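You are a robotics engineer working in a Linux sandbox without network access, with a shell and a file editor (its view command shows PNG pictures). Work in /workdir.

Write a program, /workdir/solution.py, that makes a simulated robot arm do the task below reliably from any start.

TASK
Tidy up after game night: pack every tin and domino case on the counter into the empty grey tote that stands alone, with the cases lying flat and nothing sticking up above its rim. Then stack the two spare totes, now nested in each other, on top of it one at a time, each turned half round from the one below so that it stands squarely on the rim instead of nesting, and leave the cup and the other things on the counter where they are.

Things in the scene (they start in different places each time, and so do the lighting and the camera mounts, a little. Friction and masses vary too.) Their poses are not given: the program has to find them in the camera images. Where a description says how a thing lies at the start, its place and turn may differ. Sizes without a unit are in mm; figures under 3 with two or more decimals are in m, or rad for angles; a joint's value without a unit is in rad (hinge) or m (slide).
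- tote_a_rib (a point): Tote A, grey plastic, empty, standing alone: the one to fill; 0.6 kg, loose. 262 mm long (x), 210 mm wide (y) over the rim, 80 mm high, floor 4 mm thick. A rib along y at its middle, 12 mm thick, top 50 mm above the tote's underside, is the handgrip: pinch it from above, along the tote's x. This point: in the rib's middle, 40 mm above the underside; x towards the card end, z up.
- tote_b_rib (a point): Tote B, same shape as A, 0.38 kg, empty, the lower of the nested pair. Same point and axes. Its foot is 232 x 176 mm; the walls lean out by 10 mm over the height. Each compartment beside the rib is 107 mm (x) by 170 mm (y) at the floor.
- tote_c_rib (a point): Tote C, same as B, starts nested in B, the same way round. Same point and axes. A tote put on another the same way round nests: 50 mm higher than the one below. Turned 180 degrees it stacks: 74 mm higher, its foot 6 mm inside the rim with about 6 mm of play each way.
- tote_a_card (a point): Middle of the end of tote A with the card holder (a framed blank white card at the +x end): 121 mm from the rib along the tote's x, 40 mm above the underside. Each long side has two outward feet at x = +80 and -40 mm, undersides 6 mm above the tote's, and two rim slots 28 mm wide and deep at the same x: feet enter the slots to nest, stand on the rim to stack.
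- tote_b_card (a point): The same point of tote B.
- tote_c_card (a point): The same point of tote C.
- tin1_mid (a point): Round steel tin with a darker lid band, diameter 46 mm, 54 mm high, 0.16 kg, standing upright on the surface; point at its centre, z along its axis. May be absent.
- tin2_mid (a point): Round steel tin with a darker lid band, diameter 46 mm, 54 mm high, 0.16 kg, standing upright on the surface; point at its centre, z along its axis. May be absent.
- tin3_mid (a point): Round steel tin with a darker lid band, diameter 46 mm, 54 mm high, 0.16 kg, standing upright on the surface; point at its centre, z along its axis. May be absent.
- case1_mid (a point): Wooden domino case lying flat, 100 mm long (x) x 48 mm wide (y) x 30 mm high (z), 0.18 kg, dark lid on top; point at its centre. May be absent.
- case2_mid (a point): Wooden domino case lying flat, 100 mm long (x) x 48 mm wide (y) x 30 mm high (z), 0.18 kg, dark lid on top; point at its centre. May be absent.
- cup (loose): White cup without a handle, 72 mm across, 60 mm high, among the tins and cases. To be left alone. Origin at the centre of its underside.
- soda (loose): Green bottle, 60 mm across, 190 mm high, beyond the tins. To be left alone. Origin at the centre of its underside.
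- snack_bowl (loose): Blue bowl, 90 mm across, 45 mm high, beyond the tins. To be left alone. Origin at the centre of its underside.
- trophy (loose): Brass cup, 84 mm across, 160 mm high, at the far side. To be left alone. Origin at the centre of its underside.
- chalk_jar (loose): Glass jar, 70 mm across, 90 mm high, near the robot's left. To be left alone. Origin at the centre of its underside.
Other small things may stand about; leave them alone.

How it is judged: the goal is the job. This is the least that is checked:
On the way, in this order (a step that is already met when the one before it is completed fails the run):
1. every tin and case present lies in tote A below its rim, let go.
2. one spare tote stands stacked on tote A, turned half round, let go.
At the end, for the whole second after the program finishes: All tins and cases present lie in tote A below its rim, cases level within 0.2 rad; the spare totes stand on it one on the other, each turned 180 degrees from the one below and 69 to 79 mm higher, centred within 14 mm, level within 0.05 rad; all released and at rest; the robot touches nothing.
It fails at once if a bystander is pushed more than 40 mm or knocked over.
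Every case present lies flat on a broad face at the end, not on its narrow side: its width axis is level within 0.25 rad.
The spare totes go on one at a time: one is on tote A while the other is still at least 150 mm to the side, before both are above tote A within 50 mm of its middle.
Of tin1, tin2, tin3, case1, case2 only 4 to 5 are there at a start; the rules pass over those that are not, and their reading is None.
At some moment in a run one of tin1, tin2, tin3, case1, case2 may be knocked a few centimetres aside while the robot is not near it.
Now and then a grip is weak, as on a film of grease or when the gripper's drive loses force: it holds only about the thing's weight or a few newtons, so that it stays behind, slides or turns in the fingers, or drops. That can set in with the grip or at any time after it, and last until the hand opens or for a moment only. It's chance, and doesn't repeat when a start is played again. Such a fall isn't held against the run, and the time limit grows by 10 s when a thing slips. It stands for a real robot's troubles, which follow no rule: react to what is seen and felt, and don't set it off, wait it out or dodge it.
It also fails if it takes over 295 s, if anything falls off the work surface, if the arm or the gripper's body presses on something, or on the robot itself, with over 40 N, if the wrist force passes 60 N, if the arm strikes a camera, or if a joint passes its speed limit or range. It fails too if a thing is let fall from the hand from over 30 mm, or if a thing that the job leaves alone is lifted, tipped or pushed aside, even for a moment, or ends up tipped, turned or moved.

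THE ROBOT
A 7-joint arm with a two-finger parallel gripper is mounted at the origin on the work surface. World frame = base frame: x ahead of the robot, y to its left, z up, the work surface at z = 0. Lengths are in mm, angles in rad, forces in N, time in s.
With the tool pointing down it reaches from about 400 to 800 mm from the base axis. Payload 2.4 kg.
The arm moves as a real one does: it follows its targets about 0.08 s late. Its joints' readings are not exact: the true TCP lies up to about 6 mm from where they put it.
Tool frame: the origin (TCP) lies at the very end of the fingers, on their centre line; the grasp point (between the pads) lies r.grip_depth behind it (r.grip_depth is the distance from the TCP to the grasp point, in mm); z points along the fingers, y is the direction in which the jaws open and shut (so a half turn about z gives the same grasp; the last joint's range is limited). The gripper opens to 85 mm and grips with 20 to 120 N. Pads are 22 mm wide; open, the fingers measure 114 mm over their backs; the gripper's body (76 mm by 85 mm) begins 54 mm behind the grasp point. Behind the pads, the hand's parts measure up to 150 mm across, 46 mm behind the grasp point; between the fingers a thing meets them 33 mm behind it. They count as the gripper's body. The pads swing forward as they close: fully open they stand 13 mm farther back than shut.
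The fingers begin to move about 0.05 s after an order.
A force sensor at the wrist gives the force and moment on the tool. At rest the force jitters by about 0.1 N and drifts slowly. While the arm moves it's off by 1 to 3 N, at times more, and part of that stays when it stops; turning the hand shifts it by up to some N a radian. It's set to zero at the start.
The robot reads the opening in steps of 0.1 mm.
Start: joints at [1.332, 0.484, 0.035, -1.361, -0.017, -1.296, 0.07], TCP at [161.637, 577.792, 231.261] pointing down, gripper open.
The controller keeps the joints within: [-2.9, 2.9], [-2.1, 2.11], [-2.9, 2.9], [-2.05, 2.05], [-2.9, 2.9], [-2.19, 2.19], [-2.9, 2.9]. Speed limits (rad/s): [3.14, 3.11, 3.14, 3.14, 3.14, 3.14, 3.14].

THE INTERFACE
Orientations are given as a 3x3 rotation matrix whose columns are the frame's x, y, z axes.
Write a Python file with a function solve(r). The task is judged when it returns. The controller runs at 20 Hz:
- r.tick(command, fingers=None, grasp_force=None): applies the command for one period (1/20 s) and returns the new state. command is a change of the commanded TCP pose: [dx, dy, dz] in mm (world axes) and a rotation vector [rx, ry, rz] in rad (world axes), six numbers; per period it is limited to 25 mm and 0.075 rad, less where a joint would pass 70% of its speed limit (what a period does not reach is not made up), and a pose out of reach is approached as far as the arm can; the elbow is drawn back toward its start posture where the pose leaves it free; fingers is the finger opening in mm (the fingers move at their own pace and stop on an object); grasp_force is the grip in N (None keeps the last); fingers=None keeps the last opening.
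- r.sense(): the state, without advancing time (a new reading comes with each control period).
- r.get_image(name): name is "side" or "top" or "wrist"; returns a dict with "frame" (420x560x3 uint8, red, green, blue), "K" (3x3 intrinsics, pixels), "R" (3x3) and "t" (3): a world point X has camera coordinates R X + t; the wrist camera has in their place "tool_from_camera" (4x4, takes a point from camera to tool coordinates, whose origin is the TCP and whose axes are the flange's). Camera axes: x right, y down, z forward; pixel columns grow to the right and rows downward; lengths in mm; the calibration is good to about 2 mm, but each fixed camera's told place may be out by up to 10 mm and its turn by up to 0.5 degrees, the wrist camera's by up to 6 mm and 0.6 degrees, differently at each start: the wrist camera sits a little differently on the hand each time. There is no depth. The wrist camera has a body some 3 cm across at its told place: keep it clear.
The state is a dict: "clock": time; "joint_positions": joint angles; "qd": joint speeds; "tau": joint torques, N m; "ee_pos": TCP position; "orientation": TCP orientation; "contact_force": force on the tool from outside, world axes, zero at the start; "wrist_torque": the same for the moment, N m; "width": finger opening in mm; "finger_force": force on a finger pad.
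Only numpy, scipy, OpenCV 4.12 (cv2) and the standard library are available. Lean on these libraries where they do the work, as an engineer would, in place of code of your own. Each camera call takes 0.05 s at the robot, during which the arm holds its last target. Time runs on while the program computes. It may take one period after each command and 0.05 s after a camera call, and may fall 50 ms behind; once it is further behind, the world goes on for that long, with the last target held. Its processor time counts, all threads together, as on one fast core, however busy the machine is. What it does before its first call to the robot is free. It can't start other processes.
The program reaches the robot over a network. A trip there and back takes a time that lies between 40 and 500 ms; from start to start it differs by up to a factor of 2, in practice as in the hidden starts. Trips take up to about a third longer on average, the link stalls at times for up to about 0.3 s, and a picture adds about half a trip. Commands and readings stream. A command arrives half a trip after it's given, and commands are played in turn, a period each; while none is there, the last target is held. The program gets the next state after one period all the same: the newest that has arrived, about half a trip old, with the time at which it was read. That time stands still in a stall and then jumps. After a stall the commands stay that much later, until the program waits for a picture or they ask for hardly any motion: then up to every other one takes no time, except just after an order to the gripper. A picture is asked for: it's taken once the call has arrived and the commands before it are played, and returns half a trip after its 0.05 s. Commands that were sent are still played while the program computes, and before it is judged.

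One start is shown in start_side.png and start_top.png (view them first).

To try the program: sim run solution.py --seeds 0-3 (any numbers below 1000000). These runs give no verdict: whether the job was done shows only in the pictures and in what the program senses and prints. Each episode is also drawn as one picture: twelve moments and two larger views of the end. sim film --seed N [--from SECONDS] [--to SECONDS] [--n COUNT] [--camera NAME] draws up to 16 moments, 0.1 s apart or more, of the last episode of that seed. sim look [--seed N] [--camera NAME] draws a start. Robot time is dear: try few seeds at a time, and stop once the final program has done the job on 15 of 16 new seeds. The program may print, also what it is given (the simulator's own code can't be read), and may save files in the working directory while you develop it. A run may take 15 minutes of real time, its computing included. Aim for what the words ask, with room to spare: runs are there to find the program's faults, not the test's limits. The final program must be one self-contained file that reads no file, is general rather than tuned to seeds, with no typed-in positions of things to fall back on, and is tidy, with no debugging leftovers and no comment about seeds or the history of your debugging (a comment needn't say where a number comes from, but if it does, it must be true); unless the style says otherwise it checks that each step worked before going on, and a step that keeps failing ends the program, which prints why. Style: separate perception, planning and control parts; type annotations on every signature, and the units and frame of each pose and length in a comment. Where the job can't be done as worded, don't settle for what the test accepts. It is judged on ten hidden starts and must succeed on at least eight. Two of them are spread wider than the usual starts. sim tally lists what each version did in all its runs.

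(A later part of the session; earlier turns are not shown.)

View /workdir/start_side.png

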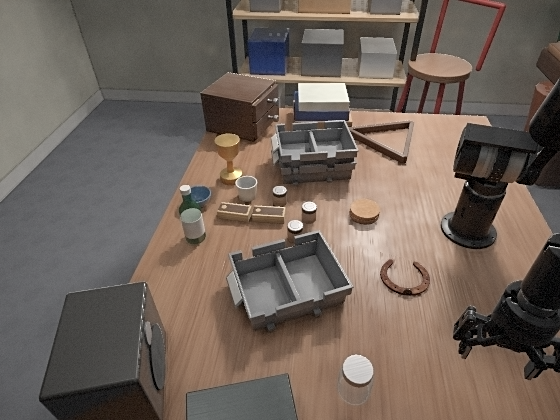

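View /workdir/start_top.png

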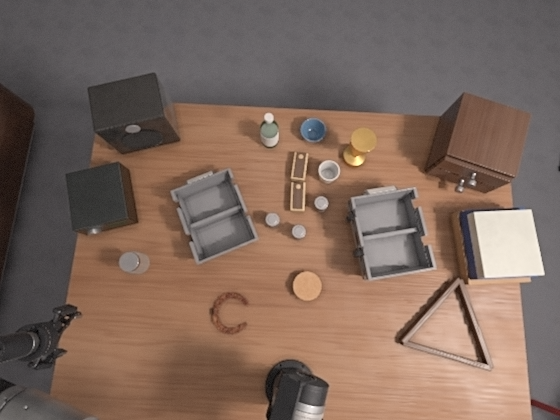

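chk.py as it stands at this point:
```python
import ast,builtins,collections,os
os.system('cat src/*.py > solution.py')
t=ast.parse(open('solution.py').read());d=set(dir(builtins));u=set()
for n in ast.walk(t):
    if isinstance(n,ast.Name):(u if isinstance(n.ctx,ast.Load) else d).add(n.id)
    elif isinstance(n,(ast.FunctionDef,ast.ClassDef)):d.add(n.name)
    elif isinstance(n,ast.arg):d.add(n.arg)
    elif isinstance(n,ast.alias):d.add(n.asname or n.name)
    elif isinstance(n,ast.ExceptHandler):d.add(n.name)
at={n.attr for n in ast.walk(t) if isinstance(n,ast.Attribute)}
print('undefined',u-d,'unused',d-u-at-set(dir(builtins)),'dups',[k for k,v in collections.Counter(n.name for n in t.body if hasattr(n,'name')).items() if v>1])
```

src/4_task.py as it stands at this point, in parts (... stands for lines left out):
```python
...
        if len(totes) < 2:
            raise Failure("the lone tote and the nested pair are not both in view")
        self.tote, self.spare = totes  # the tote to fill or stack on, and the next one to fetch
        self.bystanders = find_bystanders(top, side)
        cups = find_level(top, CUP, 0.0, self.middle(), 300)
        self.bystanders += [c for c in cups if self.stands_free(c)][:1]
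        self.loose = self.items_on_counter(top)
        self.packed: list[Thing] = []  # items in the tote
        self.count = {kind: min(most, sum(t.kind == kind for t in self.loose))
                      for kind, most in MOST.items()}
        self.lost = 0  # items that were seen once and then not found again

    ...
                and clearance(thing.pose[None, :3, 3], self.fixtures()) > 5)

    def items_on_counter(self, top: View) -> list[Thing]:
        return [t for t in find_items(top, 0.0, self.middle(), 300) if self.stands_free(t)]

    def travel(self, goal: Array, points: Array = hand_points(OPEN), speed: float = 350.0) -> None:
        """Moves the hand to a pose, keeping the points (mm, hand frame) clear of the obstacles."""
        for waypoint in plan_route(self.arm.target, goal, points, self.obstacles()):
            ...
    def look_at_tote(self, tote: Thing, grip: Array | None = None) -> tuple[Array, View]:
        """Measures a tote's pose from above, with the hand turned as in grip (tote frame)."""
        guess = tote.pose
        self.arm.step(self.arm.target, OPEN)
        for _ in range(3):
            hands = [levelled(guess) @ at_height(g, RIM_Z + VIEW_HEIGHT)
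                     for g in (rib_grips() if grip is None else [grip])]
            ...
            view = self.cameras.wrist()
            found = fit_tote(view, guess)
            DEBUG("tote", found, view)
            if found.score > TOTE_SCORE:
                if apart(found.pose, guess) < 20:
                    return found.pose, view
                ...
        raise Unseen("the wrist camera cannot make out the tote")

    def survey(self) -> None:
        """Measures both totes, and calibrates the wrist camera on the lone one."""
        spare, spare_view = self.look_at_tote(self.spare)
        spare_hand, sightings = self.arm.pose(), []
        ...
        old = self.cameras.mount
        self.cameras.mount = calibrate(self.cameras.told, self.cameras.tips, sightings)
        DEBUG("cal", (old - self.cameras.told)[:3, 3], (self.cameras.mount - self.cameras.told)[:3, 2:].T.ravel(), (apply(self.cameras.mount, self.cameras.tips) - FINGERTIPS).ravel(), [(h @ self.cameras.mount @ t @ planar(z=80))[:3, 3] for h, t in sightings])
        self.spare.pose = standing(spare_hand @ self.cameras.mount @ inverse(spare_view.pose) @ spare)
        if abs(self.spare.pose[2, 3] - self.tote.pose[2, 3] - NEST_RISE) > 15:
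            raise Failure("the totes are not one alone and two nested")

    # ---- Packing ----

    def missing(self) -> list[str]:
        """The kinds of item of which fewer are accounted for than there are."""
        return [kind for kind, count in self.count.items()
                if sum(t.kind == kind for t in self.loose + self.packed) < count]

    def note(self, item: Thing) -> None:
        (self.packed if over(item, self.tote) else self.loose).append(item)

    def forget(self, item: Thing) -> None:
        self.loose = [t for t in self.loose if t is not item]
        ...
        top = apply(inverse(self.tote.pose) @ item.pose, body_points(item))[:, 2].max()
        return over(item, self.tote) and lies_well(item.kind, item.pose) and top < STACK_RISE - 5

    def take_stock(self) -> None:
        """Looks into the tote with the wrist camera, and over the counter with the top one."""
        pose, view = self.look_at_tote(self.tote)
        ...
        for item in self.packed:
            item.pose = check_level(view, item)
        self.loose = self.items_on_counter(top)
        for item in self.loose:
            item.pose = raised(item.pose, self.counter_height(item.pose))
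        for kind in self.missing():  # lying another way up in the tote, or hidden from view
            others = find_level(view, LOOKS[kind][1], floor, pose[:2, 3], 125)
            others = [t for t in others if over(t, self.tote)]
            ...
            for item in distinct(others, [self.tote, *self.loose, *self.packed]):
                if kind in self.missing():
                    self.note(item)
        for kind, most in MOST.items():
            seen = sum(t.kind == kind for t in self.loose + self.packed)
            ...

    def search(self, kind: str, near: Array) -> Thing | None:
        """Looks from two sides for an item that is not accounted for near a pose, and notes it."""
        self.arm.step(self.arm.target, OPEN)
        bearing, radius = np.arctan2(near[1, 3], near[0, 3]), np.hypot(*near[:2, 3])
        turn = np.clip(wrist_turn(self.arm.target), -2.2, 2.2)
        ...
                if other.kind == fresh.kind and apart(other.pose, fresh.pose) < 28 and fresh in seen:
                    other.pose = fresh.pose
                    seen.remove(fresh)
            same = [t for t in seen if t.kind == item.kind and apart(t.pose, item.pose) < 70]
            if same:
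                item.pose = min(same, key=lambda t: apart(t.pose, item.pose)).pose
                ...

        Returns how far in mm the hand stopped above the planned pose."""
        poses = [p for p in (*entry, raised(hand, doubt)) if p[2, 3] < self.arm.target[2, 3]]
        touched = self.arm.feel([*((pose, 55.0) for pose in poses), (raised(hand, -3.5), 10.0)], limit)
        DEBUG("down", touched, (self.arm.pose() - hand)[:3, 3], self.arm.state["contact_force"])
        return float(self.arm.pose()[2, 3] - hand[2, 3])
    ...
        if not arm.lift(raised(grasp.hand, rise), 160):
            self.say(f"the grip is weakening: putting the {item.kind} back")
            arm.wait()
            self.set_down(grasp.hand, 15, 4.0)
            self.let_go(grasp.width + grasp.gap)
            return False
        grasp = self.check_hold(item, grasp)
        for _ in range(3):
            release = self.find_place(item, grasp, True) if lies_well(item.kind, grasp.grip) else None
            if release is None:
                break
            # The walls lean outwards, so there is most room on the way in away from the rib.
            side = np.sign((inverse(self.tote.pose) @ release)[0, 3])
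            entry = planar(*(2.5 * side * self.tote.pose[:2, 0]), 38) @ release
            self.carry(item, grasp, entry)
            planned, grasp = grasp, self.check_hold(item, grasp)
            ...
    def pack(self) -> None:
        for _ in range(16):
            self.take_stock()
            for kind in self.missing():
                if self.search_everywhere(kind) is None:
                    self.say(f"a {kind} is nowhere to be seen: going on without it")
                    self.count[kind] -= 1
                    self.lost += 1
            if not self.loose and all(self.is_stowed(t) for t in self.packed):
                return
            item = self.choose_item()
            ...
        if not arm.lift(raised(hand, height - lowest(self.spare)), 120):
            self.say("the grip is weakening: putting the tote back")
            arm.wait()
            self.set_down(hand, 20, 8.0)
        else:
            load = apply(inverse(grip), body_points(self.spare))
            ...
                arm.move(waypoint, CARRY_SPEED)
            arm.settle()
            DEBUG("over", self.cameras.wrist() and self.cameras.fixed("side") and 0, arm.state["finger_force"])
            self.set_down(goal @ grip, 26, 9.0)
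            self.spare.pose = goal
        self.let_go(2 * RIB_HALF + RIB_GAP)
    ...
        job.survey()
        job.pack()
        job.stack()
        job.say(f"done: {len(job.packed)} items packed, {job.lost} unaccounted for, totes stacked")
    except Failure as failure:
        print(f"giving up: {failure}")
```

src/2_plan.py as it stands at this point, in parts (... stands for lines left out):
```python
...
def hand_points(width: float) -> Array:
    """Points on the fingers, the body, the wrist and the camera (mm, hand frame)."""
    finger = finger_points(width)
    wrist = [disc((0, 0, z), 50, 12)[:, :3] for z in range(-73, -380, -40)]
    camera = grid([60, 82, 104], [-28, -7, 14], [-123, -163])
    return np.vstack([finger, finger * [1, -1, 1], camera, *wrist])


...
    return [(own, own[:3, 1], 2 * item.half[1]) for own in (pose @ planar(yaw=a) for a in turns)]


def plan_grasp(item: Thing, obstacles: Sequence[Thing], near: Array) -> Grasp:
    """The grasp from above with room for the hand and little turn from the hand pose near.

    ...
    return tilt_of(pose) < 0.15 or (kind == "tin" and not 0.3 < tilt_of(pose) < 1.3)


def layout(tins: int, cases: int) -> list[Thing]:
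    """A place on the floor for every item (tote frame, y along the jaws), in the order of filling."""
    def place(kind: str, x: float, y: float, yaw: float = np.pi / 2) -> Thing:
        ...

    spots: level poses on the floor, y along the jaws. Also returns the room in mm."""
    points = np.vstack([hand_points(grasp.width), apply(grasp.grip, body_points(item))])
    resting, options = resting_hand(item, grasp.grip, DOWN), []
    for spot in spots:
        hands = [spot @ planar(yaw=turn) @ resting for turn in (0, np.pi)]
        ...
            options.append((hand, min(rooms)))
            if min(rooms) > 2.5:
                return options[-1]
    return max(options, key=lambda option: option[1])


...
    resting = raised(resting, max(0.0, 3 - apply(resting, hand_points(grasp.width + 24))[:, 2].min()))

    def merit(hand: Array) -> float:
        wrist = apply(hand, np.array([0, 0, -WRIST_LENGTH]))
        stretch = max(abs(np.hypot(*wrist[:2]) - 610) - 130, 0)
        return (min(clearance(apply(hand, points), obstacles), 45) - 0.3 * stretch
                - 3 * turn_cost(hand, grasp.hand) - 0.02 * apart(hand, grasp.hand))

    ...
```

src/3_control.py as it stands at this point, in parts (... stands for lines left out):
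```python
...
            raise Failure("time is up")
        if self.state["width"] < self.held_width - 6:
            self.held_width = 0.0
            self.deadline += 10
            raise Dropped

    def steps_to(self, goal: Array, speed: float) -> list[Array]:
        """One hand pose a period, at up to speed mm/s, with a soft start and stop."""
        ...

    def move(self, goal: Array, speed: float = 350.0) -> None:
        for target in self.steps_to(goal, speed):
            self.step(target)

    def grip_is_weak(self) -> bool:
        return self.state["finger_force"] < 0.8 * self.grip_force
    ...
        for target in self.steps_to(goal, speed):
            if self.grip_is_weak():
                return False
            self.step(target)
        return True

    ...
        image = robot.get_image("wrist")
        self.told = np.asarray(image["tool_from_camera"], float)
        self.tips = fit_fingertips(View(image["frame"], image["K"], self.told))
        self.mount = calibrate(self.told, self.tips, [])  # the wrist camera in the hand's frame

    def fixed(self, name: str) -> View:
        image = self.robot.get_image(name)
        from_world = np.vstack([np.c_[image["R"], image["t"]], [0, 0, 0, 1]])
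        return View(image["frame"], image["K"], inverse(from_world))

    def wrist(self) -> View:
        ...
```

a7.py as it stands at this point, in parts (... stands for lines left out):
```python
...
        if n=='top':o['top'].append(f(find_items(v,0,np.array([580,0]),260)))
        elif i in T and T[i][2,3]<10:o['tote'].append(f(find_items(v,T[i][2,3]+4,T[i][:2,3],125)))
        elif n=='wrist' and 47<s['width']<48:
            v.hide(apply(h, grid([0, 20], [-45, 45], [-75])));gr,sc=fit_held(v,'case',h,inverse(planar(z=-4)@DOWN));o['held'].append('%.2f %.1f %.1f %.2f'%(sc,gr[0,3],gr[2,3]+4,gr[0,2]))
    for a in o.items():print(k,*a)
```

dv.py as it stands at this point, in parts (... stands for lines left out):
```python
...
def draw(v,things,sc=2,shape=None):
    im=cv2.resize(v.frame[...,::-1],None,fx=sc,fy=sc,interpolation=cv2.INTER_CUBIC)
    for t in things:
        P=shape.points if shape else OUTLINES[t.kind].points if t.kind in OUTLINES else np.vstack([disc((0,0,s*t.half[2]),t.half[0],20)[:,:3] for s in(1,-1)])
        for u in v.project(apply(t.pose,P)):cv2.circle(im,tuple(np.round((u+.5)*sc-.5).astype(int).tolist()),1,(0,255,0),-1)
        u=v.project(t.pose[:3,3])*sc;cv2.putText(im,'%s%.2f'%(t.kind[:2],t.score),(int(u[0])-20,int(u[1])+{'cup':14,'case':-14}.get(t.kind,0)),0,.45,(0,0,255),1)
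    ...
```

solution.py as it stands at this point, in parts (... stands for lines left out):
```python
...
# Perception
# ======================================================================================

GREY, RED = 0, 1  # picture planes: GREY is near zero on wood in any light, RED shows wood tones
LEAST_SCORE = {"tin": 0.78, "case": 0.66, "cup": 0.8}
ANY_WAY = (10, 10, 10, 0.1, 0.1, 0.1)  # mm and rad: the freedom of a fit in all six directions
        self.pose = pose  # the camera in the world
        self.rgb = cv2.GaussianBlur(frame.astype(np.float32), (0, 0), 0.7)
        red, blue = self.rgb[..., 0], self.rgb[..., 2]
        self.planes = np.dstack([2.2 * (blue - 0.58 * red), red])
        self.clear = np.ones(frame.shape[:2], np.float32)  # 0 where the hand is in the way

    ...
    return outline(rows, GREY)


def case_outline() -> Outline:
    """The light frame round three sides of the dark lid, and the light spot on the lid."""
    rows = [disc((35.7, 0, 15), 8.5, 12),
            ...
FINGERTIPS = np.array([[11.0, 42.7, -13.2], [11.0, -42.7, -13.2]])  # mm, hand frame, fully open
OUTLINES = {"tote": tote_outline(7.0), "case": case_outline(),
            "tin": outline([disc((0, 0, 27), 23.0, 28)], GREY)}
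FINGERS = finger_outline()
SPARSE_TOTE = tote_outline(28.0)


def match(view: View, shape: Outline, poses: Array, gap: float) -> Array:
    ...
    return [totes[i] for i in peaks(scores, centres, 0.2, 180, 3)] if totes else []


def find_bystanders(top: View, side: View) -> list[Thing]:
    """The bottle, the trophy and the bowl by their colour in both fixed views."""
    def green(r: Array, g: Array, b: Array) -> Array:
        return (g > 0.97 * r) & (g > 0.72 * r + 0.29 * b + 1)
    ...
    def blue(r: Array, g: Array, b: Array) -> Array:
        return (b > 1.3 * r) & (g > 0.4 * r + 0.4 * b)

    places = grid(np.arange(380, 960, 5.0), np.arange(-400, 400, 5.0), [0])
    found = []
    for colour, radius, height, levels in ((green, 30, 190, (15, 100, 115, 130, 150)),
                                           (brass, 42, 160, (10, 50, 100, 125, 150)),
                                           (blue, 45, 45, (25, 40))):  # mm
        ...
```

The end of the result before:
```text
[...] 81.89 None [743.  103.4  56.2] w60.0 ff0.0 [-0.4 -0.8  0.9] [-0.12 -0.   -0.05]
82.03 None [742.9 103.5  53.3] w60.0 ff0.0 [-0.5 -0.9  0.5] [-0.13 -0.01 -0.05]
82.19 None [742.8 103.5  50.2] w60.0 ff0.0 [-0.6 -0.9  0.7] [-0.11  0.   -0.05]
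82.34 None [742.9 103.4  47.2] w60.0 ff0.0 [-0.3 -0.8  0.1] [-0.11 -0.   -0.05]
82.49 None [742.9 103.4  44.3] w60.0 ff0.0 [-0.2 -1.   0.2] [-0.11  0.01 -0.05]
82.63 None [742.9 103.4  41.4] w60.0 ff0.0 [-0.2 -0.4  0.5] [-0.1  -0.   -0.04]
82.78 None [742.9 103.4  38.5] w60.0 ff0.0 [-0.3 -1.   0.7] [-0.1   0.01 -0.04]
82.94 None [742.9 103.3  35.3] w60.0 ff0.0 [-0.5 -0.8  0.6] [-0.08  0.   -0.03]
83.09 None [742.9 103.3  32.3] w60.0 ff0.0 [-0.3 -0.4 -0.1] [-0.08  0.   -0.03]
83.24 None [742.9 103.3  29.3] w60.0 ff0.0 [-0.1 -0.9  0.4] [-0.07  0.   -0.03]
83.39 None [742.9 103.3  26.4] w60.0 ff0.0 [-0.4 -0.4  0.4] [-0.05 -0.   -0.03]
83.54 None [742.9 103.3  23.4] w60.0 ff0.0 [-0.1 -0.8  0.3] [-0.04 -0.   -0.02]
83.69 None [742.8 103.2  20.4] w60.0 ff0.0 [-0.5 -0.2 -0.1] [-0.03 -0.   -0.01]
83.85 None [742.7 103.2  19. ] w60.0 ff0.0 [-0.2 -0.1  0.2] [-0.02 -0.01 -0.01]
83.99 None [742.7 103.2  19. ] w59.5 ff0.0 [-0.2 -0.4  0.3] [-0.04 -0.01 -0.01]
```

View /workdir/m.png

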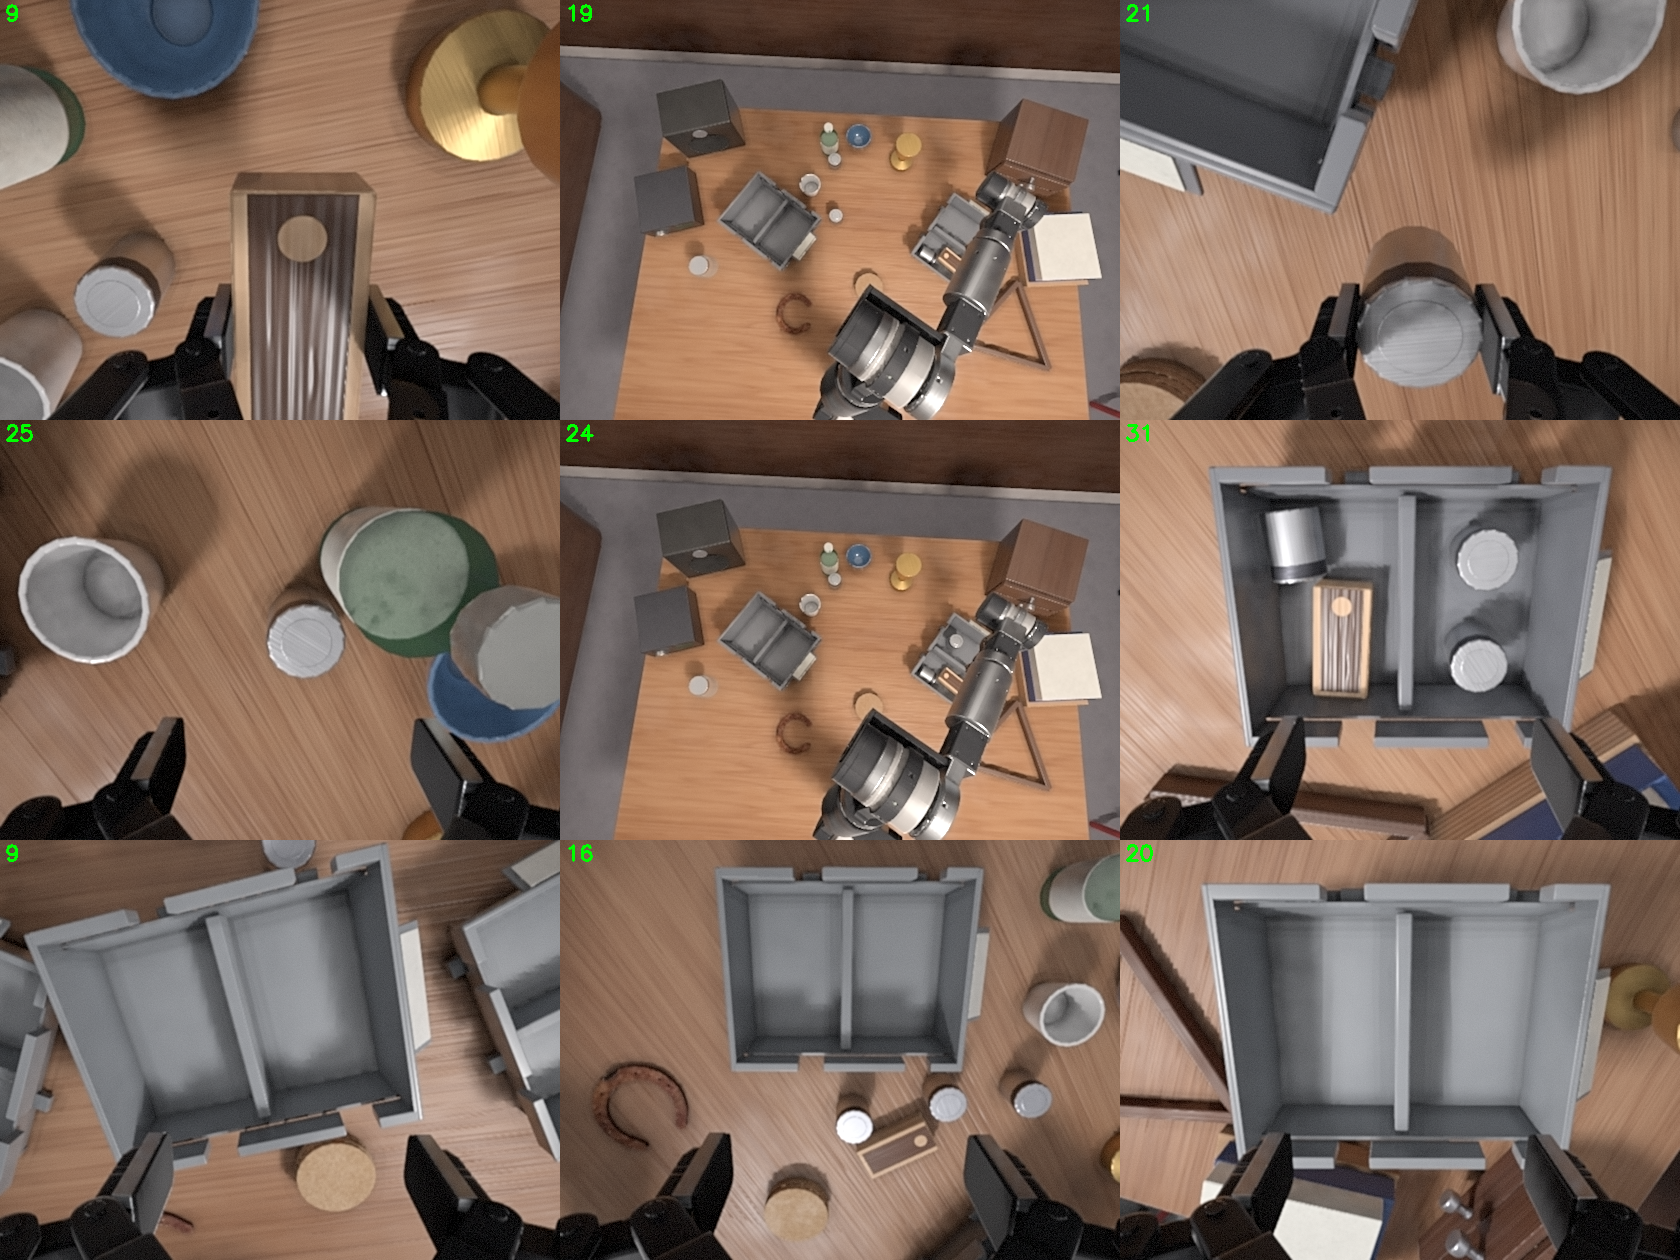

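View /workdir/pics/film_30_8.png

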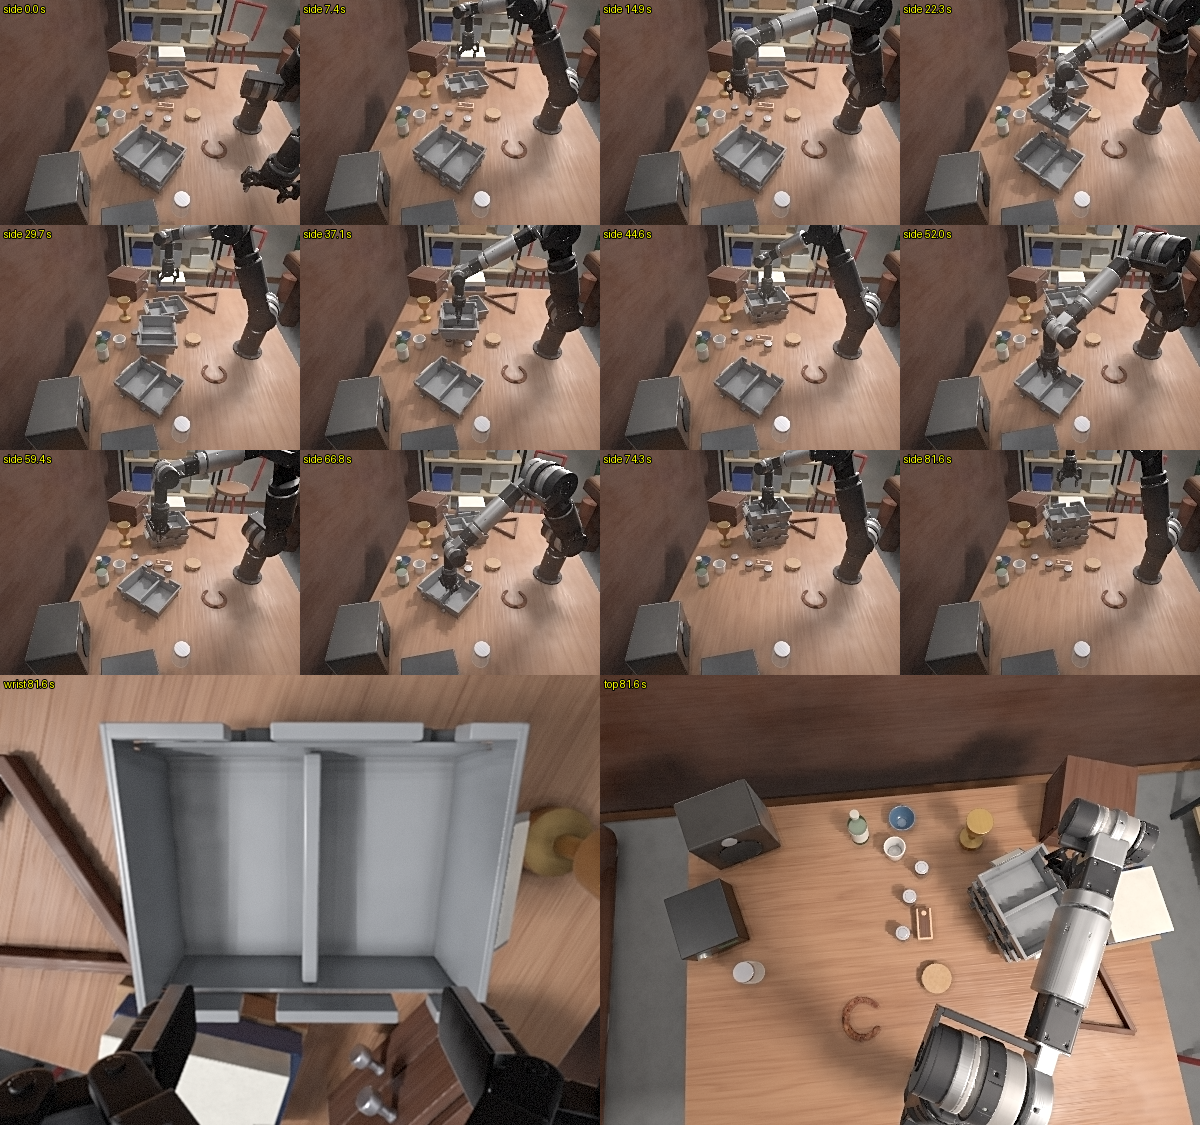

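```bash
cd /workdir; for k in 43984 106753 102890 91072; do cp d/r_$k.pkl d/r_b$k.pkl; done; python3 - <<'E'
def cut(s,a,b,new):
    i=s.index(a);j=s.index(b,i) if b else len(s);return s[:i]+new+s[j:]
def rep(s,a,b):
    assert a in s,a
    return s.replace(a,b)
s=open('src/1_percep.py').read()
s=cut(s,'GREY, RED = ','TOTE_SCORE','''GREY, RED, YELLOW = range(3)  # picture planes; GREY is near zero on wood in any light
''')
s=rep(s,"red, _, blue =","red, green, blue =");s=rep(s,"0.58 * red), red","0.58 * red), red, 3 * (green - blue)")
s=cut(s,'def case_outline','def plain_outline','''def lid_edges() -> list[Array]:
    """Outline rows where a case's dark lid meets its light frame, and round the light spot."""
    return [disc((36, 0, 15), 9, 12), edge((-44, -14, 15), (-44, 14, 15), (-1, 0, 0), 4),
            *(edge((-40, 18 * s, 15), (47, 18 * s, 15), (0, s, 0), 7) for s in (1, -1))]


def case_outline() -> Outline:
    """The lid's edges and the outside of the frame, which runs round three sides of it."""
    sides = [edge((-47, 24 * s, 15), (47, 24 * s, 15), (0, -s, 0), 12) for s in (1, -1)]
    return outline([*lid_edges(), *sides, edge((-50, -21, 15), (-50, 21, 15), (1, 0, 0), 8)], RED)


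''')
s=rep(s,"FINGERS = finger_outline()\n","FINGERS = finger_outline()\nHELD_CASE = outline([*lid_edges(), edge((50, -14, 15), (50, 14, 15), (1, 0, 0), 4)], YELLOW)\n")
s=rep(s,"shape, pivot = LOOKS[kind][0].shape, planar(z=-10)",'shape, pivot = TIN.shape if kind == "tin" else HELD_CASE, planar(z=-10)')
s=cut(s,'def find_bystanders','def find_bystanders','''def align(view: View, totes: Sequence[Thing]) -> Array:
    """The world-frame correction to a fixed camera's pose that makes it agree with known totes."""
    shape = outline([np.c_[apply(t.pose, TOTE.points), TOTE.along @ t.pose[:3, :3].T,
                           TOTE.bright @ t.pose[:3, :3].T] for t in totes], GREY)
    shifts = grid(span(27, 3), span(27, 3), span(14, 7))
    pose, _ = best_match(view, shape, around(np.eye(4), shifts, [0]), 3.5)
    return inverse(refine(view, shape, pose, (5, 5, 5, 0.003, 0.003, 0.005), (2.0, 1.5)))


''')
s=cut(s,'    for colour, radius, height, levels in','def likeness','''    # Each with: the heights that show its colour, the plane that shows its top, and the
    # (radius, height) of the cylinders that enclose it, the tallest last; all in mm.
    for colour, levels, plane, cylinders in (
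            (green, (15, 100, 115, 130, 150), GREY, ((31, 128), (23, 148), (14, 190))),
            (brass, (10, 50, 100, 125, 150), YELLOW, ((42, 160),)),
            (blue, (25, 40), GREY, ((45, 45),))):
        column = places[:, None] + grid([0], [0], levels)
        votes = sum(sample(cv2.GaussianBlur(colour(*cv2.split(v.rgb)).astype(np.float32), (0, 0), 5),
                           v.project(column)).mean(1) for v in (top, side))
        if votes.max() > 0.25:
            crown = outline([disc((0, 0, cylinders[-1][1]), cylinders[-1][0], 32)], plane)
            poses = around(planar(*places[votes.argmax()]), grid(span(24, 1.5), span(24, 1.5), [0]), [0])
            foot = poses[sum(match(v, crown, poses, 3.0) for v in (top, side)).argmax()]
            found += [Thing("bystander", raised(foot, height / 2),
                            np.array([radius + 3, radius + 3, height / 2]))
                      for radius, height in cylinders]
    return found


''')
s=rep(s,"def find_bystanders(top: View, side: View)","def find_bystanders(top: View, side: View, base: float)")
s=rep(s,"the bowl by their colour in both fixed views.","the bowl on a counter at the height base mm, by colour.");s=rep(s,"np.arange(-400, 400, 5.0), [0])","np.arange(-400, 400, 5.0), [base])")
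open('src/1_percep.py','w').write(s)

s=open('src/2_plan.py').read()
s=cut(s,'    wrist = [disc','    camera = ','''    body = [disc((0, 0, z), 43, 16)[:, :3] * [0.9, 1, 1] for z in range(-73, -160, -20)]
    wrist = [disc((0, 0, z), 52, 16)[:, :3] for z in range(-160, -380, -50)]
''');s=rep(s,"camera, *wrist]","camera, *body, *wrist]")
s=cut(s,'def plan_grasp','def layout','''def hand_on(item: Thing, across: Array, lean: float, shift: float, shallow: float) -> Array:
    """A hand pose on an item with the jaws along across (world).

    It is square to the item but for a lean about the jaws, lies shift mm off the item's middle, and
    gives up the share shallow of the usual overlap of pads and item."""
    plumb = across * across[2] - [0, 0, 1]
    ahead = max((side * axis for side in (1, -1) for axis in item.pose[:3, :3].T), key=plumb.dot)
    top = float(abs(ahead @ item.pose[:3, :3]) @ item.half)
    depth = min(28.0, 2 * top - FINGER_CLEARANCE) * (1 - shallow) - top
    if item.kind == "tin" and tilt_of(item.pose) > np.pi / 4:
        depth = 11.0  # mm past the axis, so that the pads reach round the widest part
    hand = np.eye(4)
    hand[:3] = np.c_[np.cross(across, ahead), across, ahead, item.pose[:3, 3]]
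    return hand @ offset([shift, 0, depth, 0, lean, 0])


def overreach(hand: Array) -> float:
    """How far in mm the wrist joint would be outside the ring that it reaches with ease."""
    return max(abs(np.hypot(*apply(hand, np.array([0, 0, -WRIST_LENGTH]))[:2]) - 595) - 195, 0.0)


def plan_grasp(item: Thing, obstacles: Sequence[Thing], near: Array) -> Grasp:
    """The grasp from above with room for the hand and little turn from the hand pose near.

    Where room is short it opens the fingers less, grips higher up or off the middle, or leans."""
    obstacles = [o for o in obstacles if distance(o, item.pose[None, :3, 3])[0] < 170]
    delicate = [o for o in obstacles if o.kind in ("cup", "bystander")]
    shifts = (0, 18, -18, 36, -36) if item.kind == "case" else (0,)
    options = []
    for variants in ([(APPROACH_GAP, 0, 0, 0)], [(8, 0, 0, 0.2)],
                     grid([9], (0, 0.2, -0.2, 0.45, -0.45), shifts, [0.15])):
        for (gap, lean, shift, shallow), (own, across, width) in itertools.product(
                variants, grasp_frames(item)):
            hand = hand_on(replace(item, pose=own), across, lean, shift, shallow)
            points = apply(hand, hand_points(width + gap))
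            points = np.vstack([points, points - 50 * hand[:3, 2]]) if lean else points
            room, margin = clearance(points, obstacles), clearance(points, delicate)
            flaw = (4 * max(9 - margin, 0) + max(5 - room, 0) + 0.5 * overreach(hand)
                    + 60 * max(tilt_of(hand) - 0.5, 0))
            merit = (0.5 * min(room, 14) - flaw - 1.2 * turn_cost(hand, near) - 15 * shallow
                     - 0.25 * abs(shift) - 16 * abs(lean))
            options.append((merit, flaw, Grasp(hand, inverse(hand) @ own, width, gap, room)))
        _, flaw, best = max(options, key=lambda option: option[0])
        if flaw == 0:
            break
    return best


def lies_well(kind: str, pose: Array) -> bool:
    """Whether an item with this pose is a level case, or a tin on its end or its side."""
    return tilt_of(pose) < 0.15 or (kind == "tin" and not 0.3 < tilt_of(pose) < 1.3)


def levelling(kind: str, grip: Array) -> Array:
    """The hand's orientation, leaning about its jaws within reason, that holds an item level."""
    period = np.pi / 2 if kind == "tin" else np.pi
    pitch = (np.arctan2(grip[0, 2], grip[2, 2]) + period / 2) % period - period / 2
    return DOWN @ offset([0, 0, 0, 0, -np.clip(pitch, -0.5, 0.5), 0])


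''')
s=rep(s,"resting_hand(item, grasp.grip, DOWN), []","resting_hand(item, grasp.grip, levelling(item.kind, grasp.grip)), []")
s=cut(s,"            rooms = [","    return max(options, key=lambda option: option[1])","""            room = min(clearance(apply(hand, points), [o]) - 10 * (o.kind == "bystander")
                       for o in obstacles)
            options.append((hand, room - (overreach(hand) if tilt_of(hand) > 0.1 else 0)))
            if options[-1][1] > 2.5:
                return options[-1]
""")
s=cut(s,"        wrist = apply(hand, np.array([0, 0, -WRIST","        return (min(clearance",'');s=rep(s,"0.3 * stretch","0.5 * overreach(hand)")
open('src/2_plan.py','w').write(s)

s=open('src/3_control.py').read()
s=rep(s,"            self.deadline += 10\n","            self.deadline += 10\n            self.step(at_height(target, max(target[2, 3], self.pose()[2, 3] + 4)))  # stop sinking\n")
s=rep(s,'''                self.step(target)
                if self.push()''','''                clock = self.state["clock"]
                self.step(target)
                while self.state["clock"] == clock:  # no moving on without a fresh reading
                    self.step(target)
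                if self.push()''')
s=rep(s,'''hand's frame

    def fixed''','''hand's frame
        self.corrections = {"top": np.eye(4), "side": np.eye(4)}  # world frame

    def fixed''');s=rep(s,"inverse(from_world))","self.corrections[name] @ inverse(from_world))")
open('src/3_control.py','w').write(s)

s=open('src/4_task.py').read()
s=cut(s,"        self.bystanders = find_by","    def say","""        self.first_views = {"top": top, "side": side}  # taken while the arm hides nothing
        self.bystanders = find_bystanders(top, side, 0.0)
        self.loose: list[Thing] = []   # items on the counter
        self.packed: list[Thing] = []  # items in the tote
        self.count = dict.fromkeys(MOST, 0)
        self.lost = dict.fromkeys(MOST, 0)  # items that were seen once and then not found again

""")
s=rep(s,'''and two nested")
''','''and two nested")
        for name, view in self.first_views.items():
            self.cameras.corrections[name] = align(view, [self.tote, self.spare])
            view.pose = self.cameras.corrections[name] @ view.pose
        top, counter = self.first_views["top"], self.counter_height(planar(*self.middle()))
        self.bystanders = find_bystanders(top, self.first_views["side"], counter)
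        cups = find_level(top, CUP, counter, self.middle(), 300)
        self.bystanders += [cup for cup in cups if self.stands_free(cup)][:1]
        self.loose = self.items_on_counter(top)
        self.recount()
        DEBUG("by", [(t.kind, t.pose[:2, 3].round()) for t in self.bystanders[2:]], self.count)
''')
s=rep(s,"        self.spare.pose = standing(spare_hand","        self.tote.pose = standing(sightings[-1][0] @ self.cameras.mount @ sightings[-1][1])\n        self.spare.pose = standing(spare_hand")
s=rep(s,"Measures both totes, and calibrates the wrist camera on the lone one.","Measures both totes, calibrates the cameras on them, and then maps the counter.")
s=cut(s,"        return [t for t in find_items(top","    def travel",'''        counter = self.counter_height(planar(*self.middle()))
        return [t for t in find_items(top, counter, self.middle(), 300) if self.stands_free(t)]

    def recount(self) -> None:
        for kind, most in MOST.items():
            seen = sum(t.kind == kind for t in self.loose + self.packed)
            self.count[kind] = min(most, max(self.count[kind], seen))

''')
s=cut(s,"        for item in self.loose:\n            item.pose = raised","        for kind in self.missing()","")
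i=s.index("def take_stock");s=s[:i]+cut(s[i:],"        for kind, most in MOST","        DEBUG","        self.recount()\n")
s=rep(s,"self.packed) < count]","self.packed) < count - self.lost[kind]]")
s=rep(s,"                    self.count[kind] -= 1\n                    self.lost += 1\n","                    self.lost[kind] += 1\n")
s=rep(s,'''job.say(f"done: {len(job.packed)} items packed, {job.lost} unaccounted for, totes stacked")''','''job.say(f"totes stacked, {len(job.packed)} of {sum(job.count.values())} items packed")''')
s=rep(s,"(self.packed if over(item, self.tote) else self.loose).append(item)","(self.packed if over(item, self.tote) else self.loose).append(item)")
s=rep(s,'''            self.arm.step(self.arm.target, OPEN)
            self.travel(raised(grasp.hand, HOVER))''','''            self.arm.step(self.arm.target, grasp.width + grasp.gap)
            self.travel(grasp.hand @ planar(z=-HOVER), hand_points(grasp.width + grasp.gap))''')
s=rep(s,"if t.kind == item.kind and apart(t.pose, item.pose) < 70]","if t.kind == item.kind and apart(t.pose, item.pose) < 85\n                    and t.score > LOOKS[t.kind][0].least + 0.07]")
s=rep(s,'''            release = self.find_place(item, grasp, True) if lies_well(item.kind, grasp.grip) else None
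            if release is None:''','''            turned = levelling(item.kind, grasp.grip)
            release = self.find_place(item, grasp, tilt_of(turned) < 0.1 and abs(grasp.grip[0, 3]) < 8)
            if release is None or not lies_well(item.kind, turned @ grasp.grip):''')
s=rep(s,"self.set_down(grasp.hand, 15, 4.0)","self.set_down(grasp.hand, 26, 4.0)");s=rep(s,"self.set_down(hand, 20, 8.0)","self.set_down(hand, 34, 8.0)");s=rep(s,"grip, 26, 9.0)","grip, 34, 9.0)")
s=rep(s,'''        touched = self.arm.feel([*((pose, 55.0) for pose in poses), (raised(hand, -3.5), 10.0)], limit)''','''        legs = [(pose, 60.0 if pose[2, 3] > hand[2, 3] + 30 else 35.0) for pose in poses]
        touched = self.arm.feel([*legs, (raised(hand, -3.5), 10.0)], limit)''')
s=rep(s,"[:2, 0]), 38)","[:2, 0]), 42)")
open('src/4_task.py','w').write(s)
E
python3 chk.py; sed -i 's/OUTLINES\[t.kind\].points if t.kind in OUTLINES else //' dv.py; sed -i 's/^    return v$/    v.hide(apply(tool(s), grid([0, 20], [-45, 45], [-75])));return v/' dv.py
cat > a8.py <<'E'
from dv import *
out=[]
for k,wi in(('115453',16),('a117506',20),('a28082',8),('a44324',23),('a17989',8),('b43984',25),('b106753',13),('b102890',16),('b43984',8)):
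    L=load(k);o=[]
    for i,(n,im,s) in enumerate(L['img'][:40]):
        if n=='wrist' and 47<s['width']<48:
            v=wv(L,i);h=tool(s);gr,sc=fit_held(v,'case',h,inverse(planar(z=-4)@DOWN));o.append('%.2f %.1f %.1f %.2f'%(sc,gr[0,3],gr[2,3]+4,gr[0,2]))
    print(k,o)
    T=[Thing('tote',standing(L['dbg'][j][1])) for j in(0,3)];top,side=wv(L,1),wv(L,2)
    for v in(top,side):v.pose=align(v,T)@v.pose
    B=find_bystanders(top,side,-6.5)
    out+=[np.hstack([draw(wv(L,wi),B,1),np.vstack([draw(top,B)[190:400,440:780],draw(side,B)[260:470,280:620]])])]
    if wi==25:
        t=time.time();g=plan_grasp(Thing('tin',planar(743,102.7,20.5),HALF['tin']),B+T+[Thing('cup',planar(645,181,23),HALF['cup'])],planar(500,-300,200,1)@DOWN);print(time.time()-t,g, (levelling('tin',g.grip)@g.grip)[:3,2])
mont(out[1:],2)
E
python3 a8.py
```

View /workdir/m.png

```text
undefined {'DEBUG'} unused {None, '__init__', 'annotations', '_', 'solve'} dups []
115453 ['0.97 1.8 -2.1 0.02', '0.98 2.0 -2.3 0.01', '0.97 1.9 -2.8 0.02', '0.98 1.9 -2.4 0.02']
a117506 ['0.88 -13.8 2.5 0.01', '0.94 0.9 -6.0 0.02', '0.94 1.0 -7.1 0.01', '0.95 -0.5 -0.2 0.01', '0.96 -0.8 0.1 0.02', '0.95 -0.5 -0.3 0.01', '0.96 -0.6 0.5 0.01', '0.95 1.1 -3.1 -0.00', '0.94 0.3 -6.3 0.01', '0.94 1.2 -7.0 0.01']
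a28082 ['0.93 -0.5 -0.6 0.02', '0.95 -0.9 2.7 0.03', '0.97 0.6 -1.5 0.01', '0.86 0.7 -1.7 0.01']
a44324 ['0.95 0.1 -1.6 0.01', '0.94 0.2 -1.9 0.01']
a17989 ['0.95 -0.1 -0.6 0.02', '0.96 0.0 -0.7 0.02', '0.98 0.2 -5.7 0.01', '0.96 0.2 -5.6 0.01']
b43984 ['0.95 0.8 -0.4 0.01', '0.95 -0.3 -2.1 0.01', '0.96 -0.5 -2.0 0.01']
0.18416810035705566 Grasp(hand=array([[ -0.9 ,   0.  ,   0.43, 743.  ],
       [  0.  ,   1.  ,   0.  , 102.7 ],
       [ -0.43,   0.  ,  -0.9 ,  23.7 ],
       [  0.  ,   0.  ,   0.  ,   1.  ]]), grip=array([[-0.9 ,  0.  , -0.43,  1.39],
       [ 0.  ,  1.  ,  0.  ,  0.  ],
       [ 0.43,  0.  , -0.9 ,  2.88],
       [ 0.  ,  0.  ,  0.  ,  1.  ]]), width=46.0, gap=9.0, room=15.612524102951859) [-0.  0.  1.]
b106753 ['0.94 -0.5 -0.9 0.02', '0.94 -0.5 -0.7 0.02', '0.94 0.9 -2.1 0.00', '0.92 0.6 -2.3 0.01', '0.95 0.0 -0.3 0.02', '0.96 0.0 -0.7 0.02']
b102890 []
b43984 ['0.95 0.8 -0.4 0.01', '0.95 -0.3 -2.1 0.01', '0.96 -0.5 -2.0 0.01']
```

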